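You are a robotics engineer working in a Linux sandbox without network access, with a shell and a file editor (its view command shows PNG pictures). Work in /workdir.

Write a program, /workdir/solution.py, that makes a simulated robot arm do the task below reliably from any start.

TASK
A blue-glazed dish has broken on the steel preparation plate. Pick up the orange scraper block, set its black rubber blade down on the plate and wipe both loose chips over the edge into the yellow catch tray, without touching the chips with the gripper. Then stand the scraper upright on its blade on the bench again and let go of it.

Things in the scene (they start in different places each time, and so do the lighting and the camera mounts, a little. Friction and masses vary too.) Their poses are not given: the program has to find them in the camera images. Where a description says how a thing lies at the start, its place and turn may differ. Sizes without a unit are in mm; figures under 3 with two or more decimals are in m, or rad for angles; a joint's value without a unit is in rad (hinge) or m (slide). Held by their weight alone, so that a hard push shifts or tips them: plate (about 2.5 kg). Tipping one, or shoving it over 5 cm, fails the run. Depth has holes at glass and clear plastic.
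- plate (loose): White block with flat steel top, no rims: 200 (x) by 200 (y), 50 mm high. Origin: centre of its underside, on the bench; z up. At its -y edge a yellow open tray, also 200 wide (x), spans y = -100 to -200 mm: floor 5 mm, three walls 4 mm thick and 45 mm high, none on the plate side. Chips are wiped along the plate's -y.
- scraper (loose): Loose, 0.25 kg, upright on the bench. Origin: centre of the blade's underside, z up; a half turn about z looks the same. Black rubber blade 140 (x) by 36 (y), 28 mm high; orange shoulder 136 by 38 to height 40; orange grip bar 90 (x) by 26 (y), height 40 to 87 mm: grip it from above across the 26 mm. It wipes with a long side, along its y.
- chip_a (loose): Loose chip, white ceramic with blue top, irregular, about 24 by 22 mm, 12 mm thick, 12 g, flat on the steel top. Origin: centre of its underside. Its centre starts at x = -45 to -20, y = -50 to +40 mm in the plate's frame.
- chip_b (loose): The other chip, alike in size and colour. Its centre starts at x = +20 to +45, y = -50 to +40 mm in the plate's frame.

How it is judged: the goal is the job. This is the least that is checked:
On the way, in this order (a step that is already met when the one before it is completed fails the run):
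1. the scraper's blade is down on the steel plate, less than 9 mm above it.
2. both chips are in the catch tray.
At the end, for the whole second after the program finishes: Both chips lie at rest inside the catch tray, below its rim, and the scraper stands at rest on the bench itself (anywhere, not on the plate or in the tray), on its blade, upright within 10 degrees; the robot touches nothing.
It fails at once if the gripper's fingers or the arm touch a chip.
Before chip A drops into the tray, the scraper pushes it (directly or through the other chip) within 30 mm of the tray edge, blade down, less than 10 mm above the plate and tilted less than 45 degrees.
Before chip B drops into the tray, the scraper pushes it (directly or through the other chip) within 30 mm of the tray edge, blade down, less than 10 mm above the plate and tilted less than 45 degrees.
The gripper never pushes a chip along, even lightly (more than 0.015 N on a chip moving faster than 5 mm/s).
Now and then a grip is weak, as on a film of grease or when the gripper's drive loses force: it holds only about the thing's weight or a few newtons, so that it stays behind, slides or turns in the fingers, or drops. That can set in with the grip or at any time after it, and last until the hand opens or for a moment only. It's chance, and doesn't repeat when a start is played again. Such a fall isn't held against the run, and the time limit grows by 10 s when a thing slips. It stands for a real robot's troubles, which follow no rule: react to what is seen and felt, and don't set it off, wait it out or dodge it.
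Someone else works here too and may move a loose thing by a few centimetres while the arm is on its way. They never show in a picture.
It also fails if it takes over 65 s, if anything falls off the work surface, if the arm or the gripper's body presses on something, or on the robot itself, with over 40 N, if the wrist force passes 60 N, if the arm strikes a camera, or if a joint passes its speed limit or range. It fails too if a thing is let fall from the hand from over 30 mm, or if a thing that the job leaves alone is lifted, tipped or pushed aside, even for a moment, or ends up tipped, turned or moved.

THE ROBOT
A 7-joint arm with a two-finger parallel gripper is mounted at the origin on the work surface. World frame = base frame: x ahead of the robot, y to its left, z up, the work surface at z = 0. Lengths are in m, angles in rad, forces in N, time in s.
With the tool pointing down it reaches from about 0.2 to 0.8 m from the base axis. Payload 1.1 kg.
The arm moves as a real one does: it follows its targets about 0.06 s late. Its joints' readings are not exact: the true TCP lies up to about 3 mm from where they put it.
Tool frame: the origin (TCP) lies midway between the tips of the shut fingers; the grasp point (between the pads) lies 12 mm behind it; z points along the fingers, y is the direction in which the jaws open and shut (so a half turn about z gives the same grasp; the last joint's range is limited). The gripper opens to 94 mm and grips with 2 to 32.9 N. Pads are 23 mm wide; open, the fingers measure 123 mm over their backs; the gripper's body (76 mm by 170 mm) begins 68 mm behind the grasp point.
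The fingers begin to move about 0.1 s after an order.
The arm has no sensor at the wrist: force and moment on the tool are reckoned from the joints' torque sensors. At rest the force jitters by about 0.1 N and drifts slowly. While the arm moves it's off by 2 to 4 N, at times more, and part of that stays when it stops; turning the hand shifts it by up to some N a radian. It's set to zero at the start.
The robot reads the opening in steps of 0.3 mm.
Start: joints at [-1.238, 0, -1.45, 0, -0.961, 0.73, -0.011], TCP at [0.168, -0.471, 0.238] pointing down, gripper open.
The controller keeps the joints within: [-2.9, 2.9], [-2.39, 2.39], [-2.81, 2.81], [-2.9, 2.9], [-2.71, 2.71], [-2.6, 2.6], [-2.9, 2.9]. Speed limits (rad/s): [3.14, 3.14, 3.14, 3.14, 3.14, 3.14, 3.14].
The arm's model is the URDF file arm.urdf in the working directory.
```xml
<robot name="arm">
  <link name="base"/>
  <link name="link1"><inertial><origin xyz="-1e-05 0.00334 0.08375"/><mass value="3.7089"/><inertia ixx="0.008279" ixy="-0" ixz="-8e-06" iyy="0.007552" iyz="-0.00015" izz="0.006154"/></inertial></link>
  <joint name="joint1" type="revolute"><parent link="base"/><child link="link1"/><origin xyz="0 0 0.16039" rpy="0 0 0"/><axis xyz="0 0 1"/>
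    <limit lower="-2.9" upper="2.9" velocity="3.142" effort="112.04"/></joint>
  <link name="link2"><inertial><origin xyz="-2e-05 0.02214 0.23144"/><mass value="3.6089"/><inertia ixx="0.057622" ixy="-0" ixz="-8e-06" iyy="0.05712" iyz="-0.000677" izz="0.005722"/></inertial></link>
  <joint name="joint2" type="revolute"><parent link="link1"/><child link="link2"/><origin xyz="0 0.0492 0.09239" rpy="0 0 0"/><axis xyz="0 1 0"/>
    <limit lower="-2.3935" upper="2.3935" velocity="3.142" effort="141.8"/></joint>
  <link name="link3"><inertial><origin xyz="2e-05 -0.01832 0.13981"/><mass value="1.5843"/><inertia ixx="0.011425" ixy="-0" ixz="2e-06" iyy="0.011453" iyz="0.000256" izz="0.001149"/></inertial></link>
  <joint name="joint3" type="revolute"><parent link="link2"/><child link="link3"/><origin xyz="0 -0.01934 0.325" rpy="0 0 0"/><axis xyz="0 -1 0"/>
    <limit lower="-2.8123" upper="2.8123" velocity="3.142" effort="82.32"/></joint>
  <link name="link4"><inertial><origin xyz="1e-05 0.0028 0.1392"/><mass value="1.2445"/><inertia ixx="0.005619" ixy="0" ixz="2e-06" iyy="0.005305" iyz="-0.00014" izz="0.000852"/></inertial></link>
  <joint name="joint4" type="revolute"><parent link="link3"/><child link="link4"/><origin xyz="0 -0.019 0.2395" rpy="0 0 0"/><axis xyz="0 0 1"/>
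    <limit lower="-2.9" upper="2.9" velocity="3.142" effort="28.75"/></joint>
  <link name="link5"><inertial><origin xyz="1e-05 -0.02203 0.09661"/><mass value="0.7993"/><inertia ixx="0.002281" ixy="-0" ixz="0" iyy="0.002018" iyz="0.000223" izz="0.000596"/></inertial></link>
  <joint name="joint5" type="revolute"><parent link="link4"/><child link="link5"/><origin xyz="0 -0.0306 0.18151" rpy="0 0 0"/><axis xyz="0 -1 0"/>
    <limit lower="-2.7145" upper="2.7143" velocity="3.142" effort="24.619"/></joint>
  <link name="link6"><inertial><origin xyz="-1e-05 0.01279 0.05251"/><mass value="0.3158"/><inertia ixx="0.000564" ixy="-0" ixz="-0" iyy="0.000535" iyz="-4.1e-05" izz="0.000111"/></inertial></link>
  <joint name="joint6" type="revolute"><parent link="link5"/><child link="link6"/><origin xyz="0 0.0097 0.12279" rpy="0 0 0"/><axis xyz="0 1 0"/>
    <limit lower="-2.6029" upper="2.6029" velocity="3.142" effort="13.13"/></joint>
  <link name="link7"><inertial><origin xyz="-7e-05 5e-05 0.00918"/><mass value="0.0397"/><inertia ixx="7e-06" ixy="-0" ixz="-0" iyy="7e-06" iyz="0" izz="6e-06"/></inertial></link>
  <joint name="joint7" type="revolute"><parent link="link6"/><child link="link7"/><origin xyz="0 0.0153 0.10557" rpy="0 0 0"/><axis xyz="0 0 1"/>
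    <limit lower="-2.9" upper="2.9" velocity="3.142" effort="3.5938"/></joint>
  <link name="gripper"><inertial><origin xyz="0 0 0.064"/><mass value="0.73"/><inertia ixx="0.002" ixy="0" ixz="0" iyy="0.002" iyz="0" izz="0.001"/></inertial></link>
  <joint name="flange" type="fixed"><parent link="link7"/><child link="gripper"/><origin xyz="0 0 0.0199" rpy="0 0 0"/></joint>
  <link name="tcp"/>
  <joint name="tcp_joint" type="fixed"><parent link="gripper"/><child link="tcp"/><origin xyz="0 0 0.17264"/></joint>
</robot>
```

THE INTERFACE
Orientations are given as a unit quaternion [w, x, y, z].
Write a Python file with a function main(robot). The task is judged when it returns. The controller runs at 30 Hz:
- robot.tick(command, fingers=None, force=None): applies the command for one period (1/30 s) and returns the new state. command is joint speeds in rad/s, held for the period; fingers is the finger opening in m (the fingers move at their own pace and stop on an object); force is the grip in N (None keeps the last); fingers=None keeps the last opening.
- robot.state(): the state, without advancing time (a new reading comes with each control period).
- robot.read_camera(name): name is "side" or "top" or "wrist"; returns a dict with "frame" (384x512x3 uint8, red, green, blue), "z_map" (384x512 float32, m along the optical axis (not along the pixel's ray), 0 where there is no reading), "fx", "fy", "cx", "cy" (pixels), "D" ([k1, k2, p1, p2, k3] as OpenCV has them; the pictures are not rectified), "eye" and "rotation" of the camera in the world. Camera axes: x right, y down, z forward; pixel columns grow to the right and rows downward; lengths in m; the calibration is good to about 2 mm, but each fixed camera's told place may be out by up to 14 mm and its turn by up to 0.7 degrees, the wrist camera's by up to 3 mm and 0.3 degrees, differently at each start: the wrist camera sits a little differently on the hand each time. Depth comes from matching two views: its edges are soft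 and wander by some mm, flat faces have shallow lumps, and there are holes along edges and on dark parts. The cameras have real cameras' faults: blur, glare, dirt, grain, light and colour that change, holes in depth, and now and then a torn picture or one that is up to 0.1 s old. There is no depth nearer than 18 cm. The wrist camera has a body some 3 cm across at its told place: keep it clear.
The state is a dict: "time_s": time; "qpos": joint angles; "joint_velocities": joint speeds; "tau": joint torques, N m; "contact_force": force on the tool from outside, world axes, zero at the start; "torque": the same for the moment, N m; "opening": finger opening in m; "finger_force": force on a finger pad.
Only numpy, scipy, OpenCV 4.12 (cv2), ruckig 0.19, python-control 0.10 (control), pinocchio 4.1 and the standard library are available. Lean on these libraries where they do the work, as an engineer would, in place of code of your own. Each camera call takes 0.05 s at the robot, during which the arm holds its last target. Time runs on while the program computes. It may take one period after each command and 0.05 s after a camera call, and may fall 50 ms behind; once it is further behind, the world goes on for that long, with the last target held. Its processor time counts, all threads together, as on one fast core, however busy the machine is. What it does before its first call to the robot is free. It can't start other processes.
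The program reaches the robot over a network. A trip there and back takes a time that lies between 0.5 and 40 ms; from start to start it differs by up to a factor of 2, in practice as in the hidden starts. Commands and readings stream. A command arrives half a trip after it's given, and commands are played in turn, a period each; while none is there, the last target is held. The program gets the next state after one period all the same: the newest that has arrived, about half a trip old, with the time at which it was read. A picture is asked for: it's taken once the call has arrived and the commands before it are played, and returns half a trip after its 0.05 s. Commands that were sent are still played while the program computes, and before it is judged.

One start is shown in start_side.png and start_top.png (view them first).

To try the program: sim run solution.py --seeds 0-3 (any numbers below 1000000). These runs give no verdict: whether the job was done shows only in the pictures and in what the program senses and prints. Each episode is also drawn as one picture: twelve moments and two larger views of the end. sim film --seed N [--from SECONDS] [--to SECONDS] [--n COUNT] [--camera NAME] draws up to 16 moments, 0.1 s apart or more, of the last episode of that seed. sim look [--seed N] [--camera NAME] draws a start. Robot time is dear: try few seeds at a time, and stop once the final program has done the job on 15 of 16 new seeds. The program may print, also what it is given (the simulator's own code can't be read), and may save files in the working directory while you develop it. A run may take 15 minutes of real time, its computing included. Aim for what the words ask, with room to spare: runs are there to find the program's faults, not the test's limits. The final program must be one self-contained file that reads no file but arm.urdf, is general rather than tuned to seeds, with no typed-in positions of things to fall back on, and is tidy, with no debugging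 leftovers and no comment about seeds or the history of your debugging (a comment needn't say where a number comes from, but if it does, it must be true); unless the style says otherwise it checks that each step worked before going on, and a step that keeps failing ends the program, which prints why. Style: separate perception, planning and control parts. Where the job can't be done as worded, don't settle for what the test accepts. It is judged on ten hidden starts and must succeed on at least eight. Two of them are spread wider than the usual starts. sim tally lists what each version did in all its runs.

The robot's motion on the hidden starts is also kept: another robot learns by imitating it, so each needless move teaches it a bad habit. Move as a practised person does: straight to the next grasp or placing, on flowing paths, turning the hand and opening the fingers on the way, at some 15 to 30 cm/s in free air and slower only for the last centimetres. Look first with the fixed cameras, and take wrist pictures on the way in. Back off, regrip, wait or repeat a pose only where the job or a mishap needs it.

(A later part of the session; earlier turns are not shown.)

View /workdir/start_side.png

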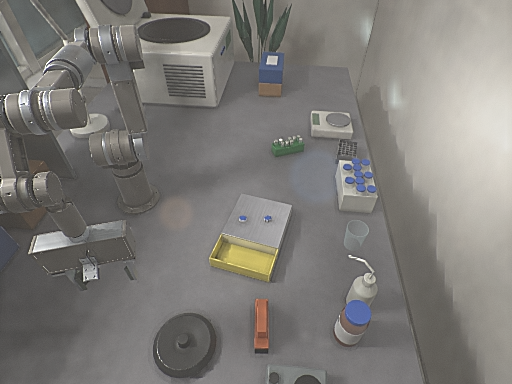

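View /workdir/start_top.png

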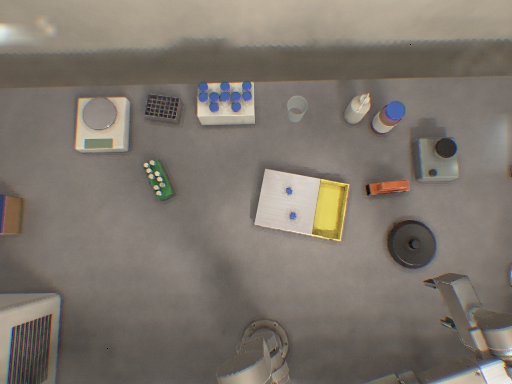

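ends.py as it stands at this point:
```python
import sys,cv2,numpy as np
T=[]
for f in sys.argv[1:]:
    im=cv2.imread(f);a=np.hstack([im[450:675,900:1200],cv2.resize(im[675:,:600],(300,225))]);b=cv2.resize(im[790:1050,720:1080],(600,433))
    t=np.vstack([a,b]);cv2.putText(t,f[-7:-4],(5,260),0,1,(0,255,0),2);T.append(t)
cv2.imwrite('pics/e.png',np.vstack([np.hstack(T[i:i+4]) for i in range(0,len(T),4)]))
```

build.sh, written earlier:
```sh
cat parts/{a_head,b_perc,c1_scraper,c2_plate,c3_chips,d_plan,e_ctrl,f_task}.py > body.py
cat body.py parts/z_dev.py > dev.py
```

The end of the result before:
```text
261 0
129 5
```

```bash
cd /workdir; sim run solution.py --seeds 200-207 | grep -v drawn; python3 ends.py $(for s in $(seq 200 207); do ls -t pics/film_*_$s.png | head -1; done)
```

View /workdir/pics/e.png

```text
seed 200: ran (14.01 s, 0.23 s of it while the program computed)
  peaks (forces smoothed over 0.04 s; joint_speed as a share of its limit): {'wrist_N': 12.6, 'joint_speed': 0.25}
  printed:
      4.8 s  scraper gripped
      9.1 s  wiped 2 of the chips
     12.5 s  scraper set down
     12.6 s  done: both chips are in the tray and the scraper stands on the bench
seed 201: ran (18.96 s, 0.73 s of it while the program computed)
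  peaks (forces smoothed over 0.04 s; joint_speed as a share of its limit): {'wrist_N': 23.12, 'joint_speed': 0.51}
  printed:
      4.9 s  scraper gripped
      5.8 s  the scraper slid out of the fingers
      9.7 s  scraper gripped
     14.3 s  wiped 2 of the chips
     17.4 s  scraper set down
     17.6 s  done: both chips are in the tray and the scraper stands on the bench
seed 202: ran (13.11 s, 0.23 s of it while the program computed)
  peaks (forces smoothed over 0.04 s; joint_speed as a share of its limit): {'wrist_N': 9.84, 'joint_speed': 0.27}
  printed:
      2.9 s  scraper gripped
      8.3 s  wiped 2 of the chips
     11.6 s  scraper set down
     11.8 s  done: both chips are in the tray and the scraper stands on the bench
seed 203: ran (15.67 s, 0.23 s of it while the program computed)
  peaks (forces smoothed over 0.04 s; joint_speed as a share of its limit): {'wrist_N': 11.85, 'joint_speed': 0.27}; upsets: ['scraper was moved 23 mm at 3.7 s']
  printed:
      5.2 s  scraper gripped
     10.8 s  wiped 2 of the chips
     14.2 s  scraper set down
     14.3 s  done: both chips are in the tray and the scraper stands on the bench
seed 204: ran (14.31 s, 0.2 s of it while the program computed)
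  peaks (forces smoothed over 0.04 s; joint_speed as a share of its limit): {'wrist_N': 14.88, 'joint_speed': 0.26}
  printed:
      4.7 s  scraper gripped
      9.6 s  wiped 2 of the chips
     12.8 s  scraper set down
     13.0 s  done: both chips are in the tray and the scraper stands on the bench
seed 205: ran (14.44 s, 0.2 s of it while the program computed)
  peaks (forces smoothed over 0.04 s; joint_speed as a share of its limit): {'wrist_N': 7.83, 'joint_speed': 0.28}; upsets: ['scraper was moved 21 mm at 3.0 s']
  printed:
      4.8 s  scraper gripped
      9.5 s  wiped 2 of the chips
     12.9 s  scraper set down
     13.1 s  done: both chips are in the tray and the scraper stands on the bench
seed 206: ran (13.89 s, 0.22 s of it while the program computed)
  peaks (forces smoothed over 0.04 s; joint_speed as a share of its limit): {'wrist_N': 4.55, 'joint_speed': 0.22}; upsets: ['scraper was moved 22 mm at 1.7 s']
  printed:
      3.3 s  scraper gripped
      9.4 s  wiped 2 of the chips
     12.4 s  scraper set down
     12.5 s  done: both chips are in the tray and the scraper stands on the bench
seed 207: ran (13.52 s, 0.25 s of it while the program computed)
  peaks (forces smoothed over 0.04 s; joint_speed as a share of its limit): {'wrist_N': 9.24, 'joint_speed': 0.32}; upsets: ['scraper was moved 16 mm at 1.6 s']
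  printed:
      3.5 s  scraper gripped
      8.6 s  wiped 2 of the chips
     12.0 s  scraper set down
     12.2 s  done: both chips are in the tray and the scraper stands on the bench
8 run
```

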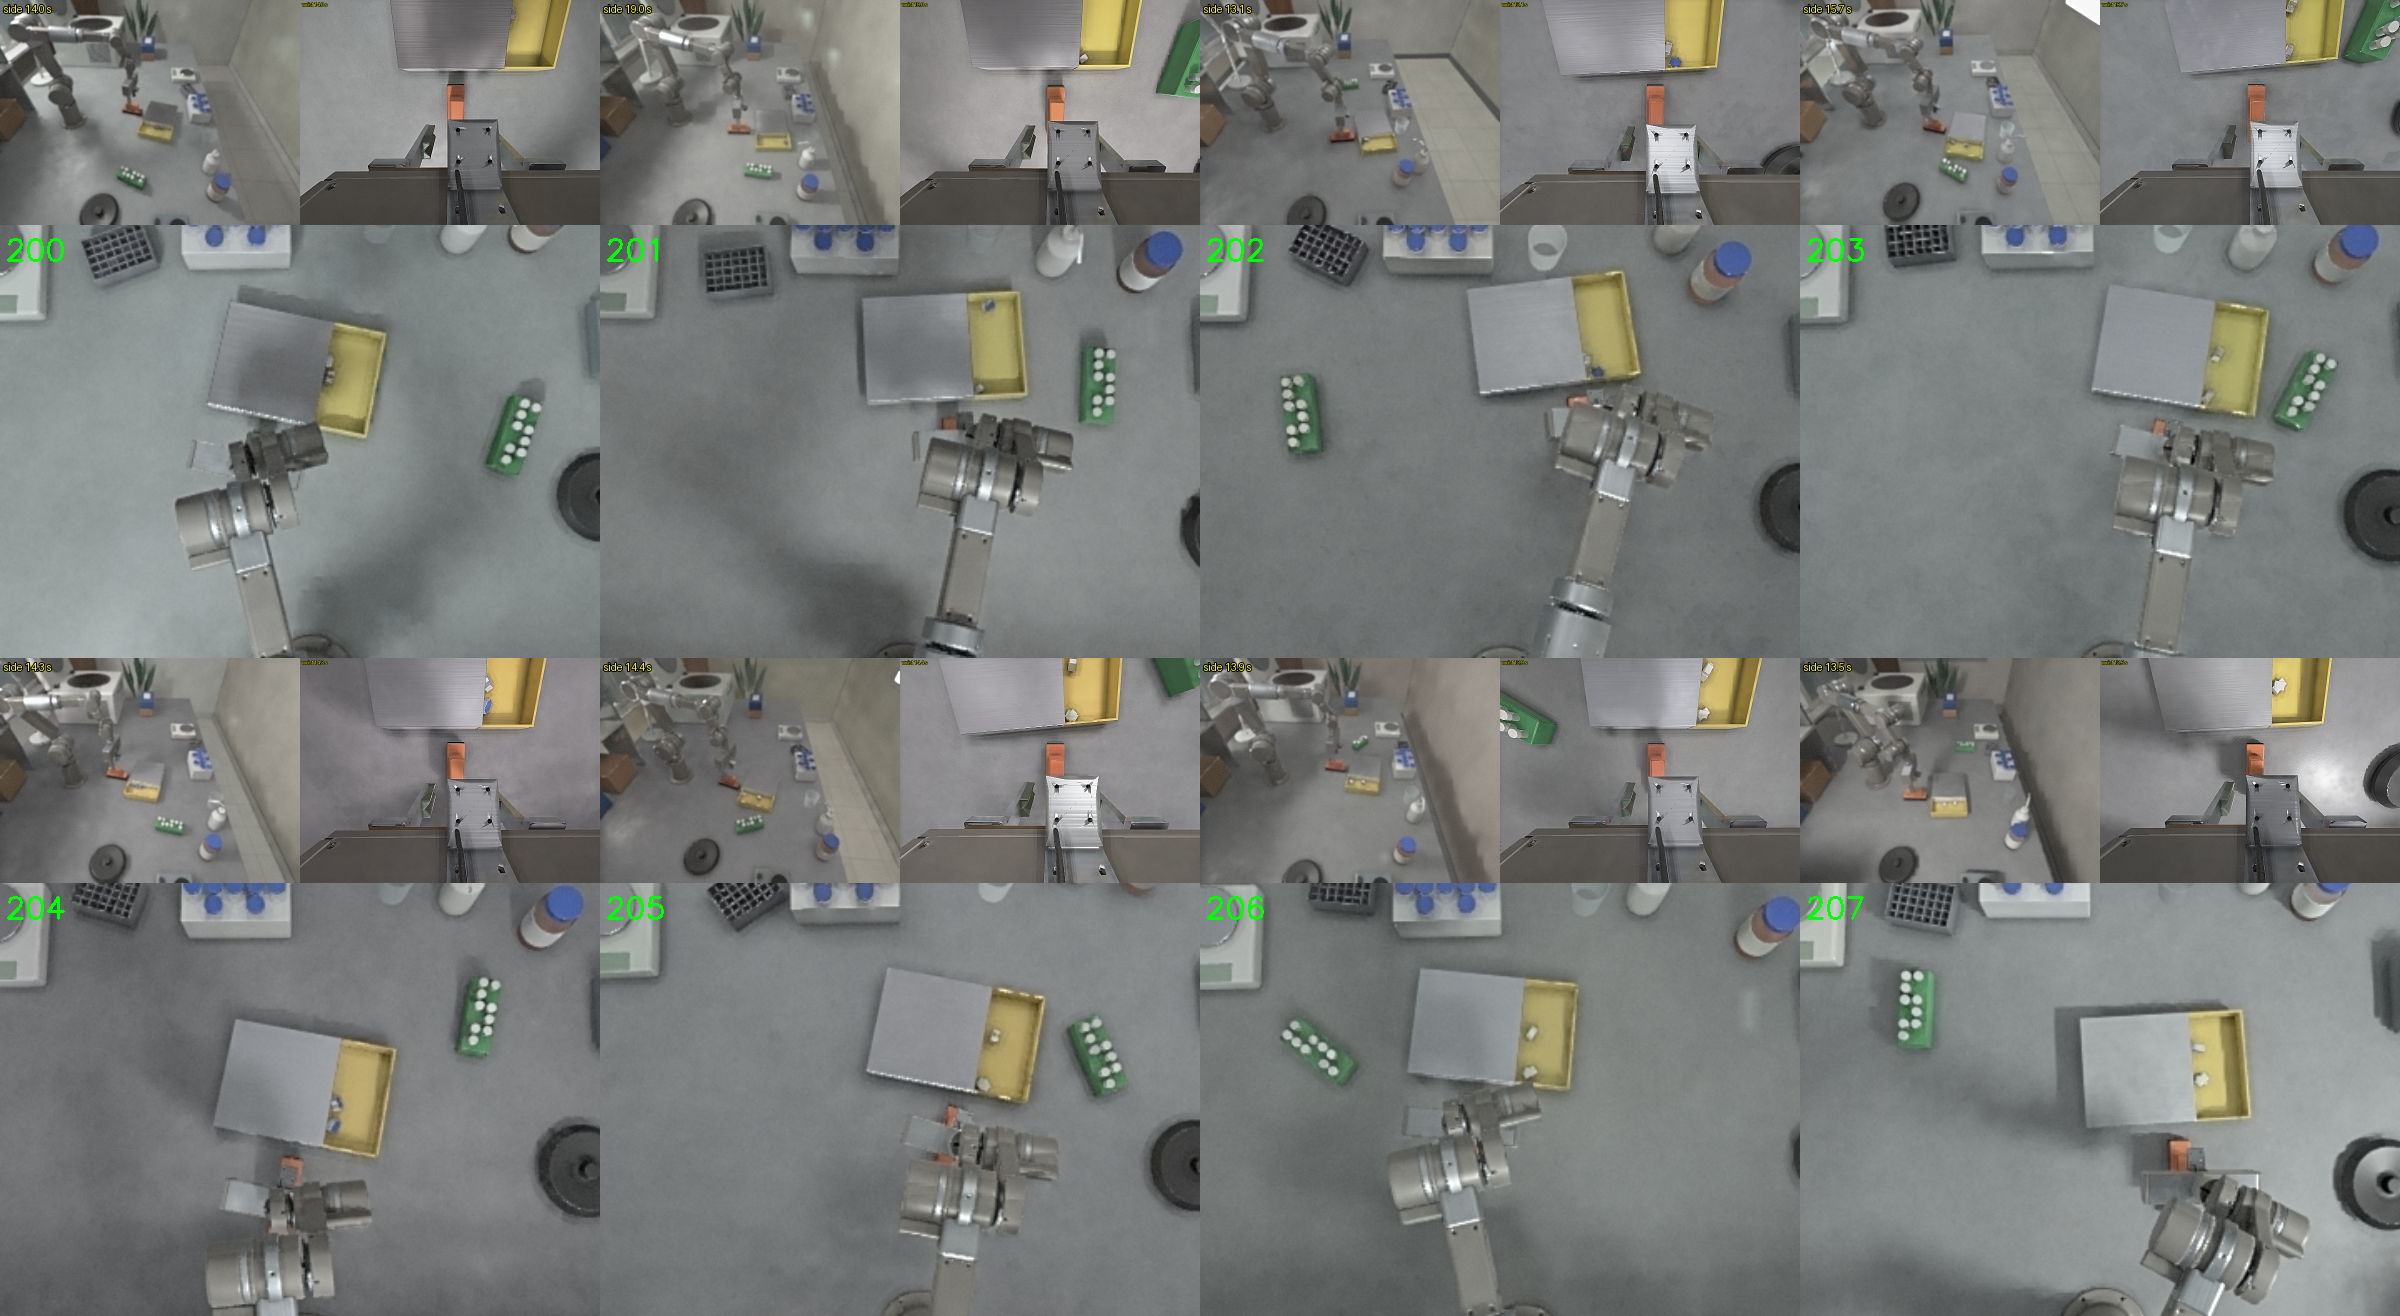

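```bash
cd /workdir; f=$(sim film --seed 201 --from 4.8 --to 15 --n 16 | awk '{print $2}'); cp $f pics/b.png; sim run solution.py --seeds 208-215 | grep -v drawn; python3 ends.py $(for s in $(seq 208 215); do ls -t pics/film_*_$s.png | head -1; done); sim tally | tail -2
```

View /workdir/pics/e.png

View /workdir/pics/b.png

```text
seed 208: ran (13.32 s, 0.24 s of it while the program computed)
  peaks (forces smoothed over 0.04 s; joint_speed as a share of its limit): {'wrist_N': 11.05, 'joint_speed': 0.25}
  printed:
      3.1 s  scraper gripped
      8.4 s  wiped 2 of the chips
     11.8 s  scraper set down
     11.9 s  done: both chips are in the tray and the scraper stands on the bench
seed 209: ran (16.89 s, 0.5 s of it while the program computed)
  peaks (forces smoothed over 0.04 s; joint_speed as a share of its limit): {'wrist_N': 11.86, 'joint_speed': 0.23}
  printed:
      2.7 s  scraper gripped
      3.1 s  the grip has gone weak
      3.8 s  the scraper slid out of the fingers
      6.0 s  scraper gripped
     12.1 s  wiped 2 of the chips
     15.4 s  scraper set down
     15.5 s  done: both chips are in the tray and the scraper stands on the bench
seed 210: ran (13.57 s, 0.23 s of it while the program computed)
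  peaks (forces smoothed over 0.04 s; joint_speed as a share of its limit): {'wrist_N': 13.6, 'joint_speed': 0.26}; upsets: ['scraper was moved 23 mm at 1.2 s']
  printed:
      2.8 s  scraper gripped
      8.7 s  wiped 2 of the chips
     12.1 s  scraper set down
     12.2 s  done: both chips are in the tray and the scraper stands on the bench
seed 211: ran (17.37 s, 0.33 s of it while the program computed)
  peaks (forces smoothed over 0.04 s; joint_speed as a share of its limit): {'wrist_N': 5.14, 'joint_speed': 0.37}; upsets: ['scraper was moved 22 mm at 2.9 s']
  printed:
      4.6 s  scraper gripped
      9.5 s  wiped 1 of the chips
     12.5 s  wiped 1 of the chips
     15.8 s  scraper set down
     16.0 s  done: both chips are in the tray and the scraper stands on the bench
seed 212: ran (12.09 s, 0.22 s of it while the program computed)
  peaks (forces smoothed over 0.04 s; joint_speed as a share of its limit): {'wrist_N': 10.61, 'joint_speed': 0.28}
  printed:
      2.4 s  scraper gripped
      7.2 s  wiped 2 of the chips
     10.6 s  scraper set down
     10.7 s  done: both chips are in the tray and the scraper stands on the bench
seed 213: ran (14.95 s, 0.21 s of it while the program computed)
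  peaks (forces smoothed over 0.04 s; joint_speed as a share of its limit): {'wrist_N': 12.38, 'joint_speed': 0.26}
  printed:
      5.1 s  scraper gripped
     10.2 s  wiped 2 of the chips
     13.4 s  scraper set down
     13.6 s  done: both chips are in the tray and the scraper stands on the bench
seed 214: ran (13.47 s, 0.23 s of it while the program computed)
  peaks (forces smoothed over 0.04 s; joint_speed as a share of its limit): {'wrist_N': 13.81, 'joint_speed': 0.28}; upsets: ['scraper was moved 24 mm at 1.1 s']
  printed:
      2.8 s  scraper gripped
      8.7 s  wiped 2 of the chips
     12.0 s  scraper set down
     12.1 s  done: both chips are in the tray and the scraper stands on the bench
seed 215: ran (14.28 s, 0.26 s of it while the program computed)
  peaks (forces smoothed over 0.04 s; joint_speed as a share of its limit): {'wrist_N': 4.0, 'joint_speed': 0.62}; upsets: ['scraper was moved 25 mm at 2.6 s']
  printed:
      4.7 s  scraper gripped
      9.4 s  wiped 2 of the chips
     12.8 s  scraper set down
     12.9 s  done: both chips are in the tray and the scraper stands on the bench
8 run
version 24, dev.py: 2 runs, on seeds 104,115; peak wrist force 12 N, highest fall 19 mm, largest shift of a thing to be left alone 0 mm
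version 25, solution.py as it stands: 16 runs, on seeds 200-215; peak wrist force 23 N, highest fall 19 mm, largest shift of a thing to be left alone 0 mm
```

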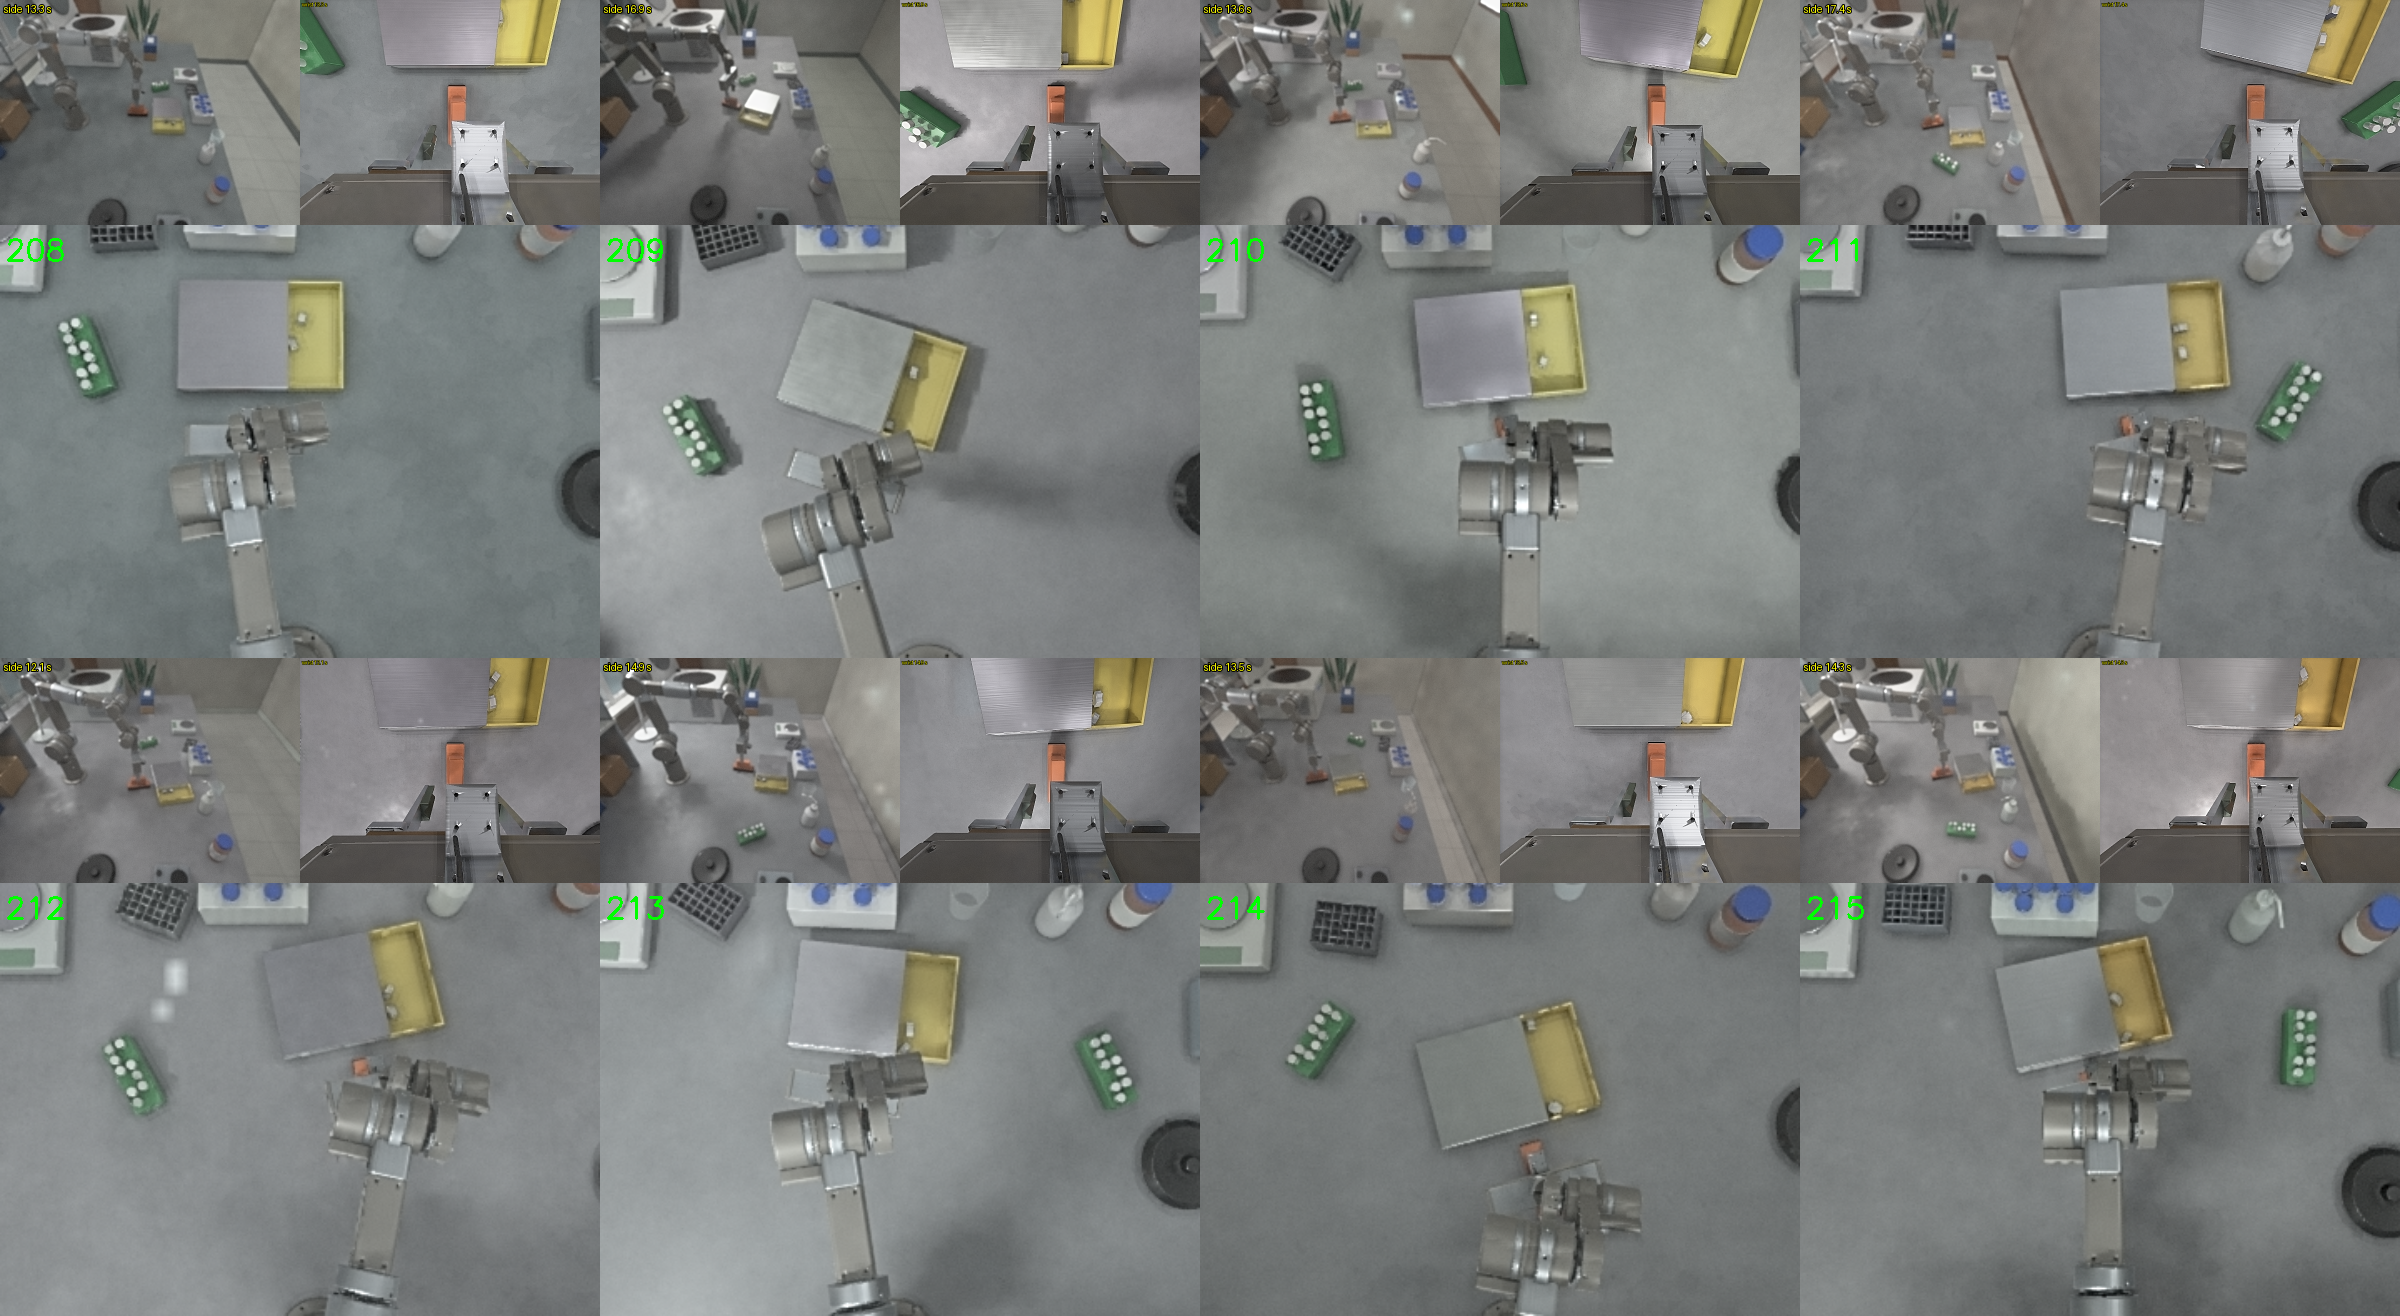

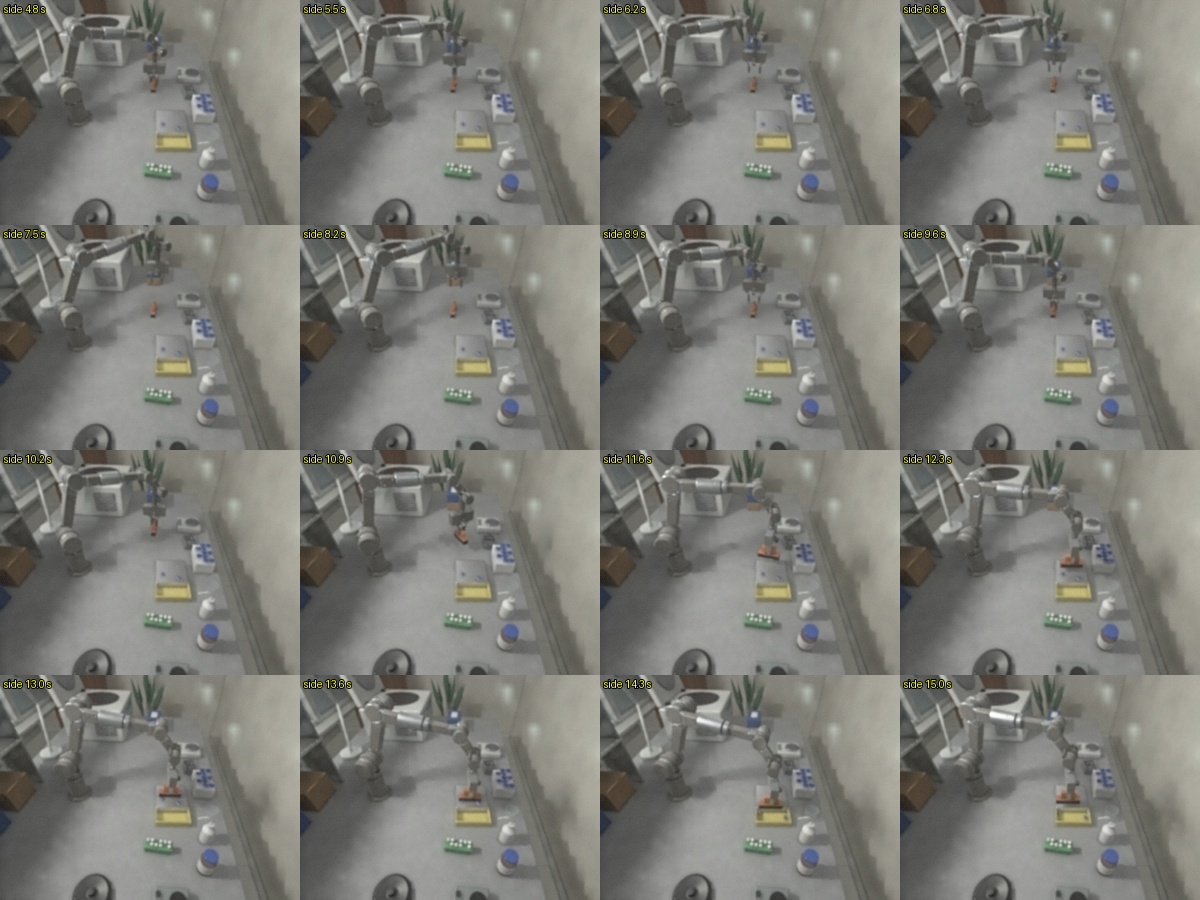

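```bash
cd /workdir; python3 -m pyflakes solution.py; grep -n -i -E "dbg|seed|pickle|open\(|todo" solution.py; grep -n "^import\|^from\|urdf" solution.py; wc -l solution.py; mkdir -p dev; for f in *.py build.sh parts data __pycache__; do [ "$f" != solution.py ] && mv $f dev/ 2>/dev/null; done; ls; sim tally | tail -1
```

```text
10:import itertools
11:from dataclasses import dataclass
13:import cv2
14:import numpy as np
15:import pinocchio as pin
16:import ruckig
17:from scipy.optimize import least_squares
18:from scipy.spatial import cKDTree
19:from scipy.spatial.transform import Rotation
746:        self.model = pin.buildModelFromUrdf("arm.urdf")
1325 solution.py
arm.urdf
dev
pics
solution.py
start_side.png
start_top.png
version 25, solution.py as it stands: 16 runs, on seeds 200-215; peak wrist force 23 N, highest fall 19 mm, largest shift of a thing to be left alone 0 mm
```

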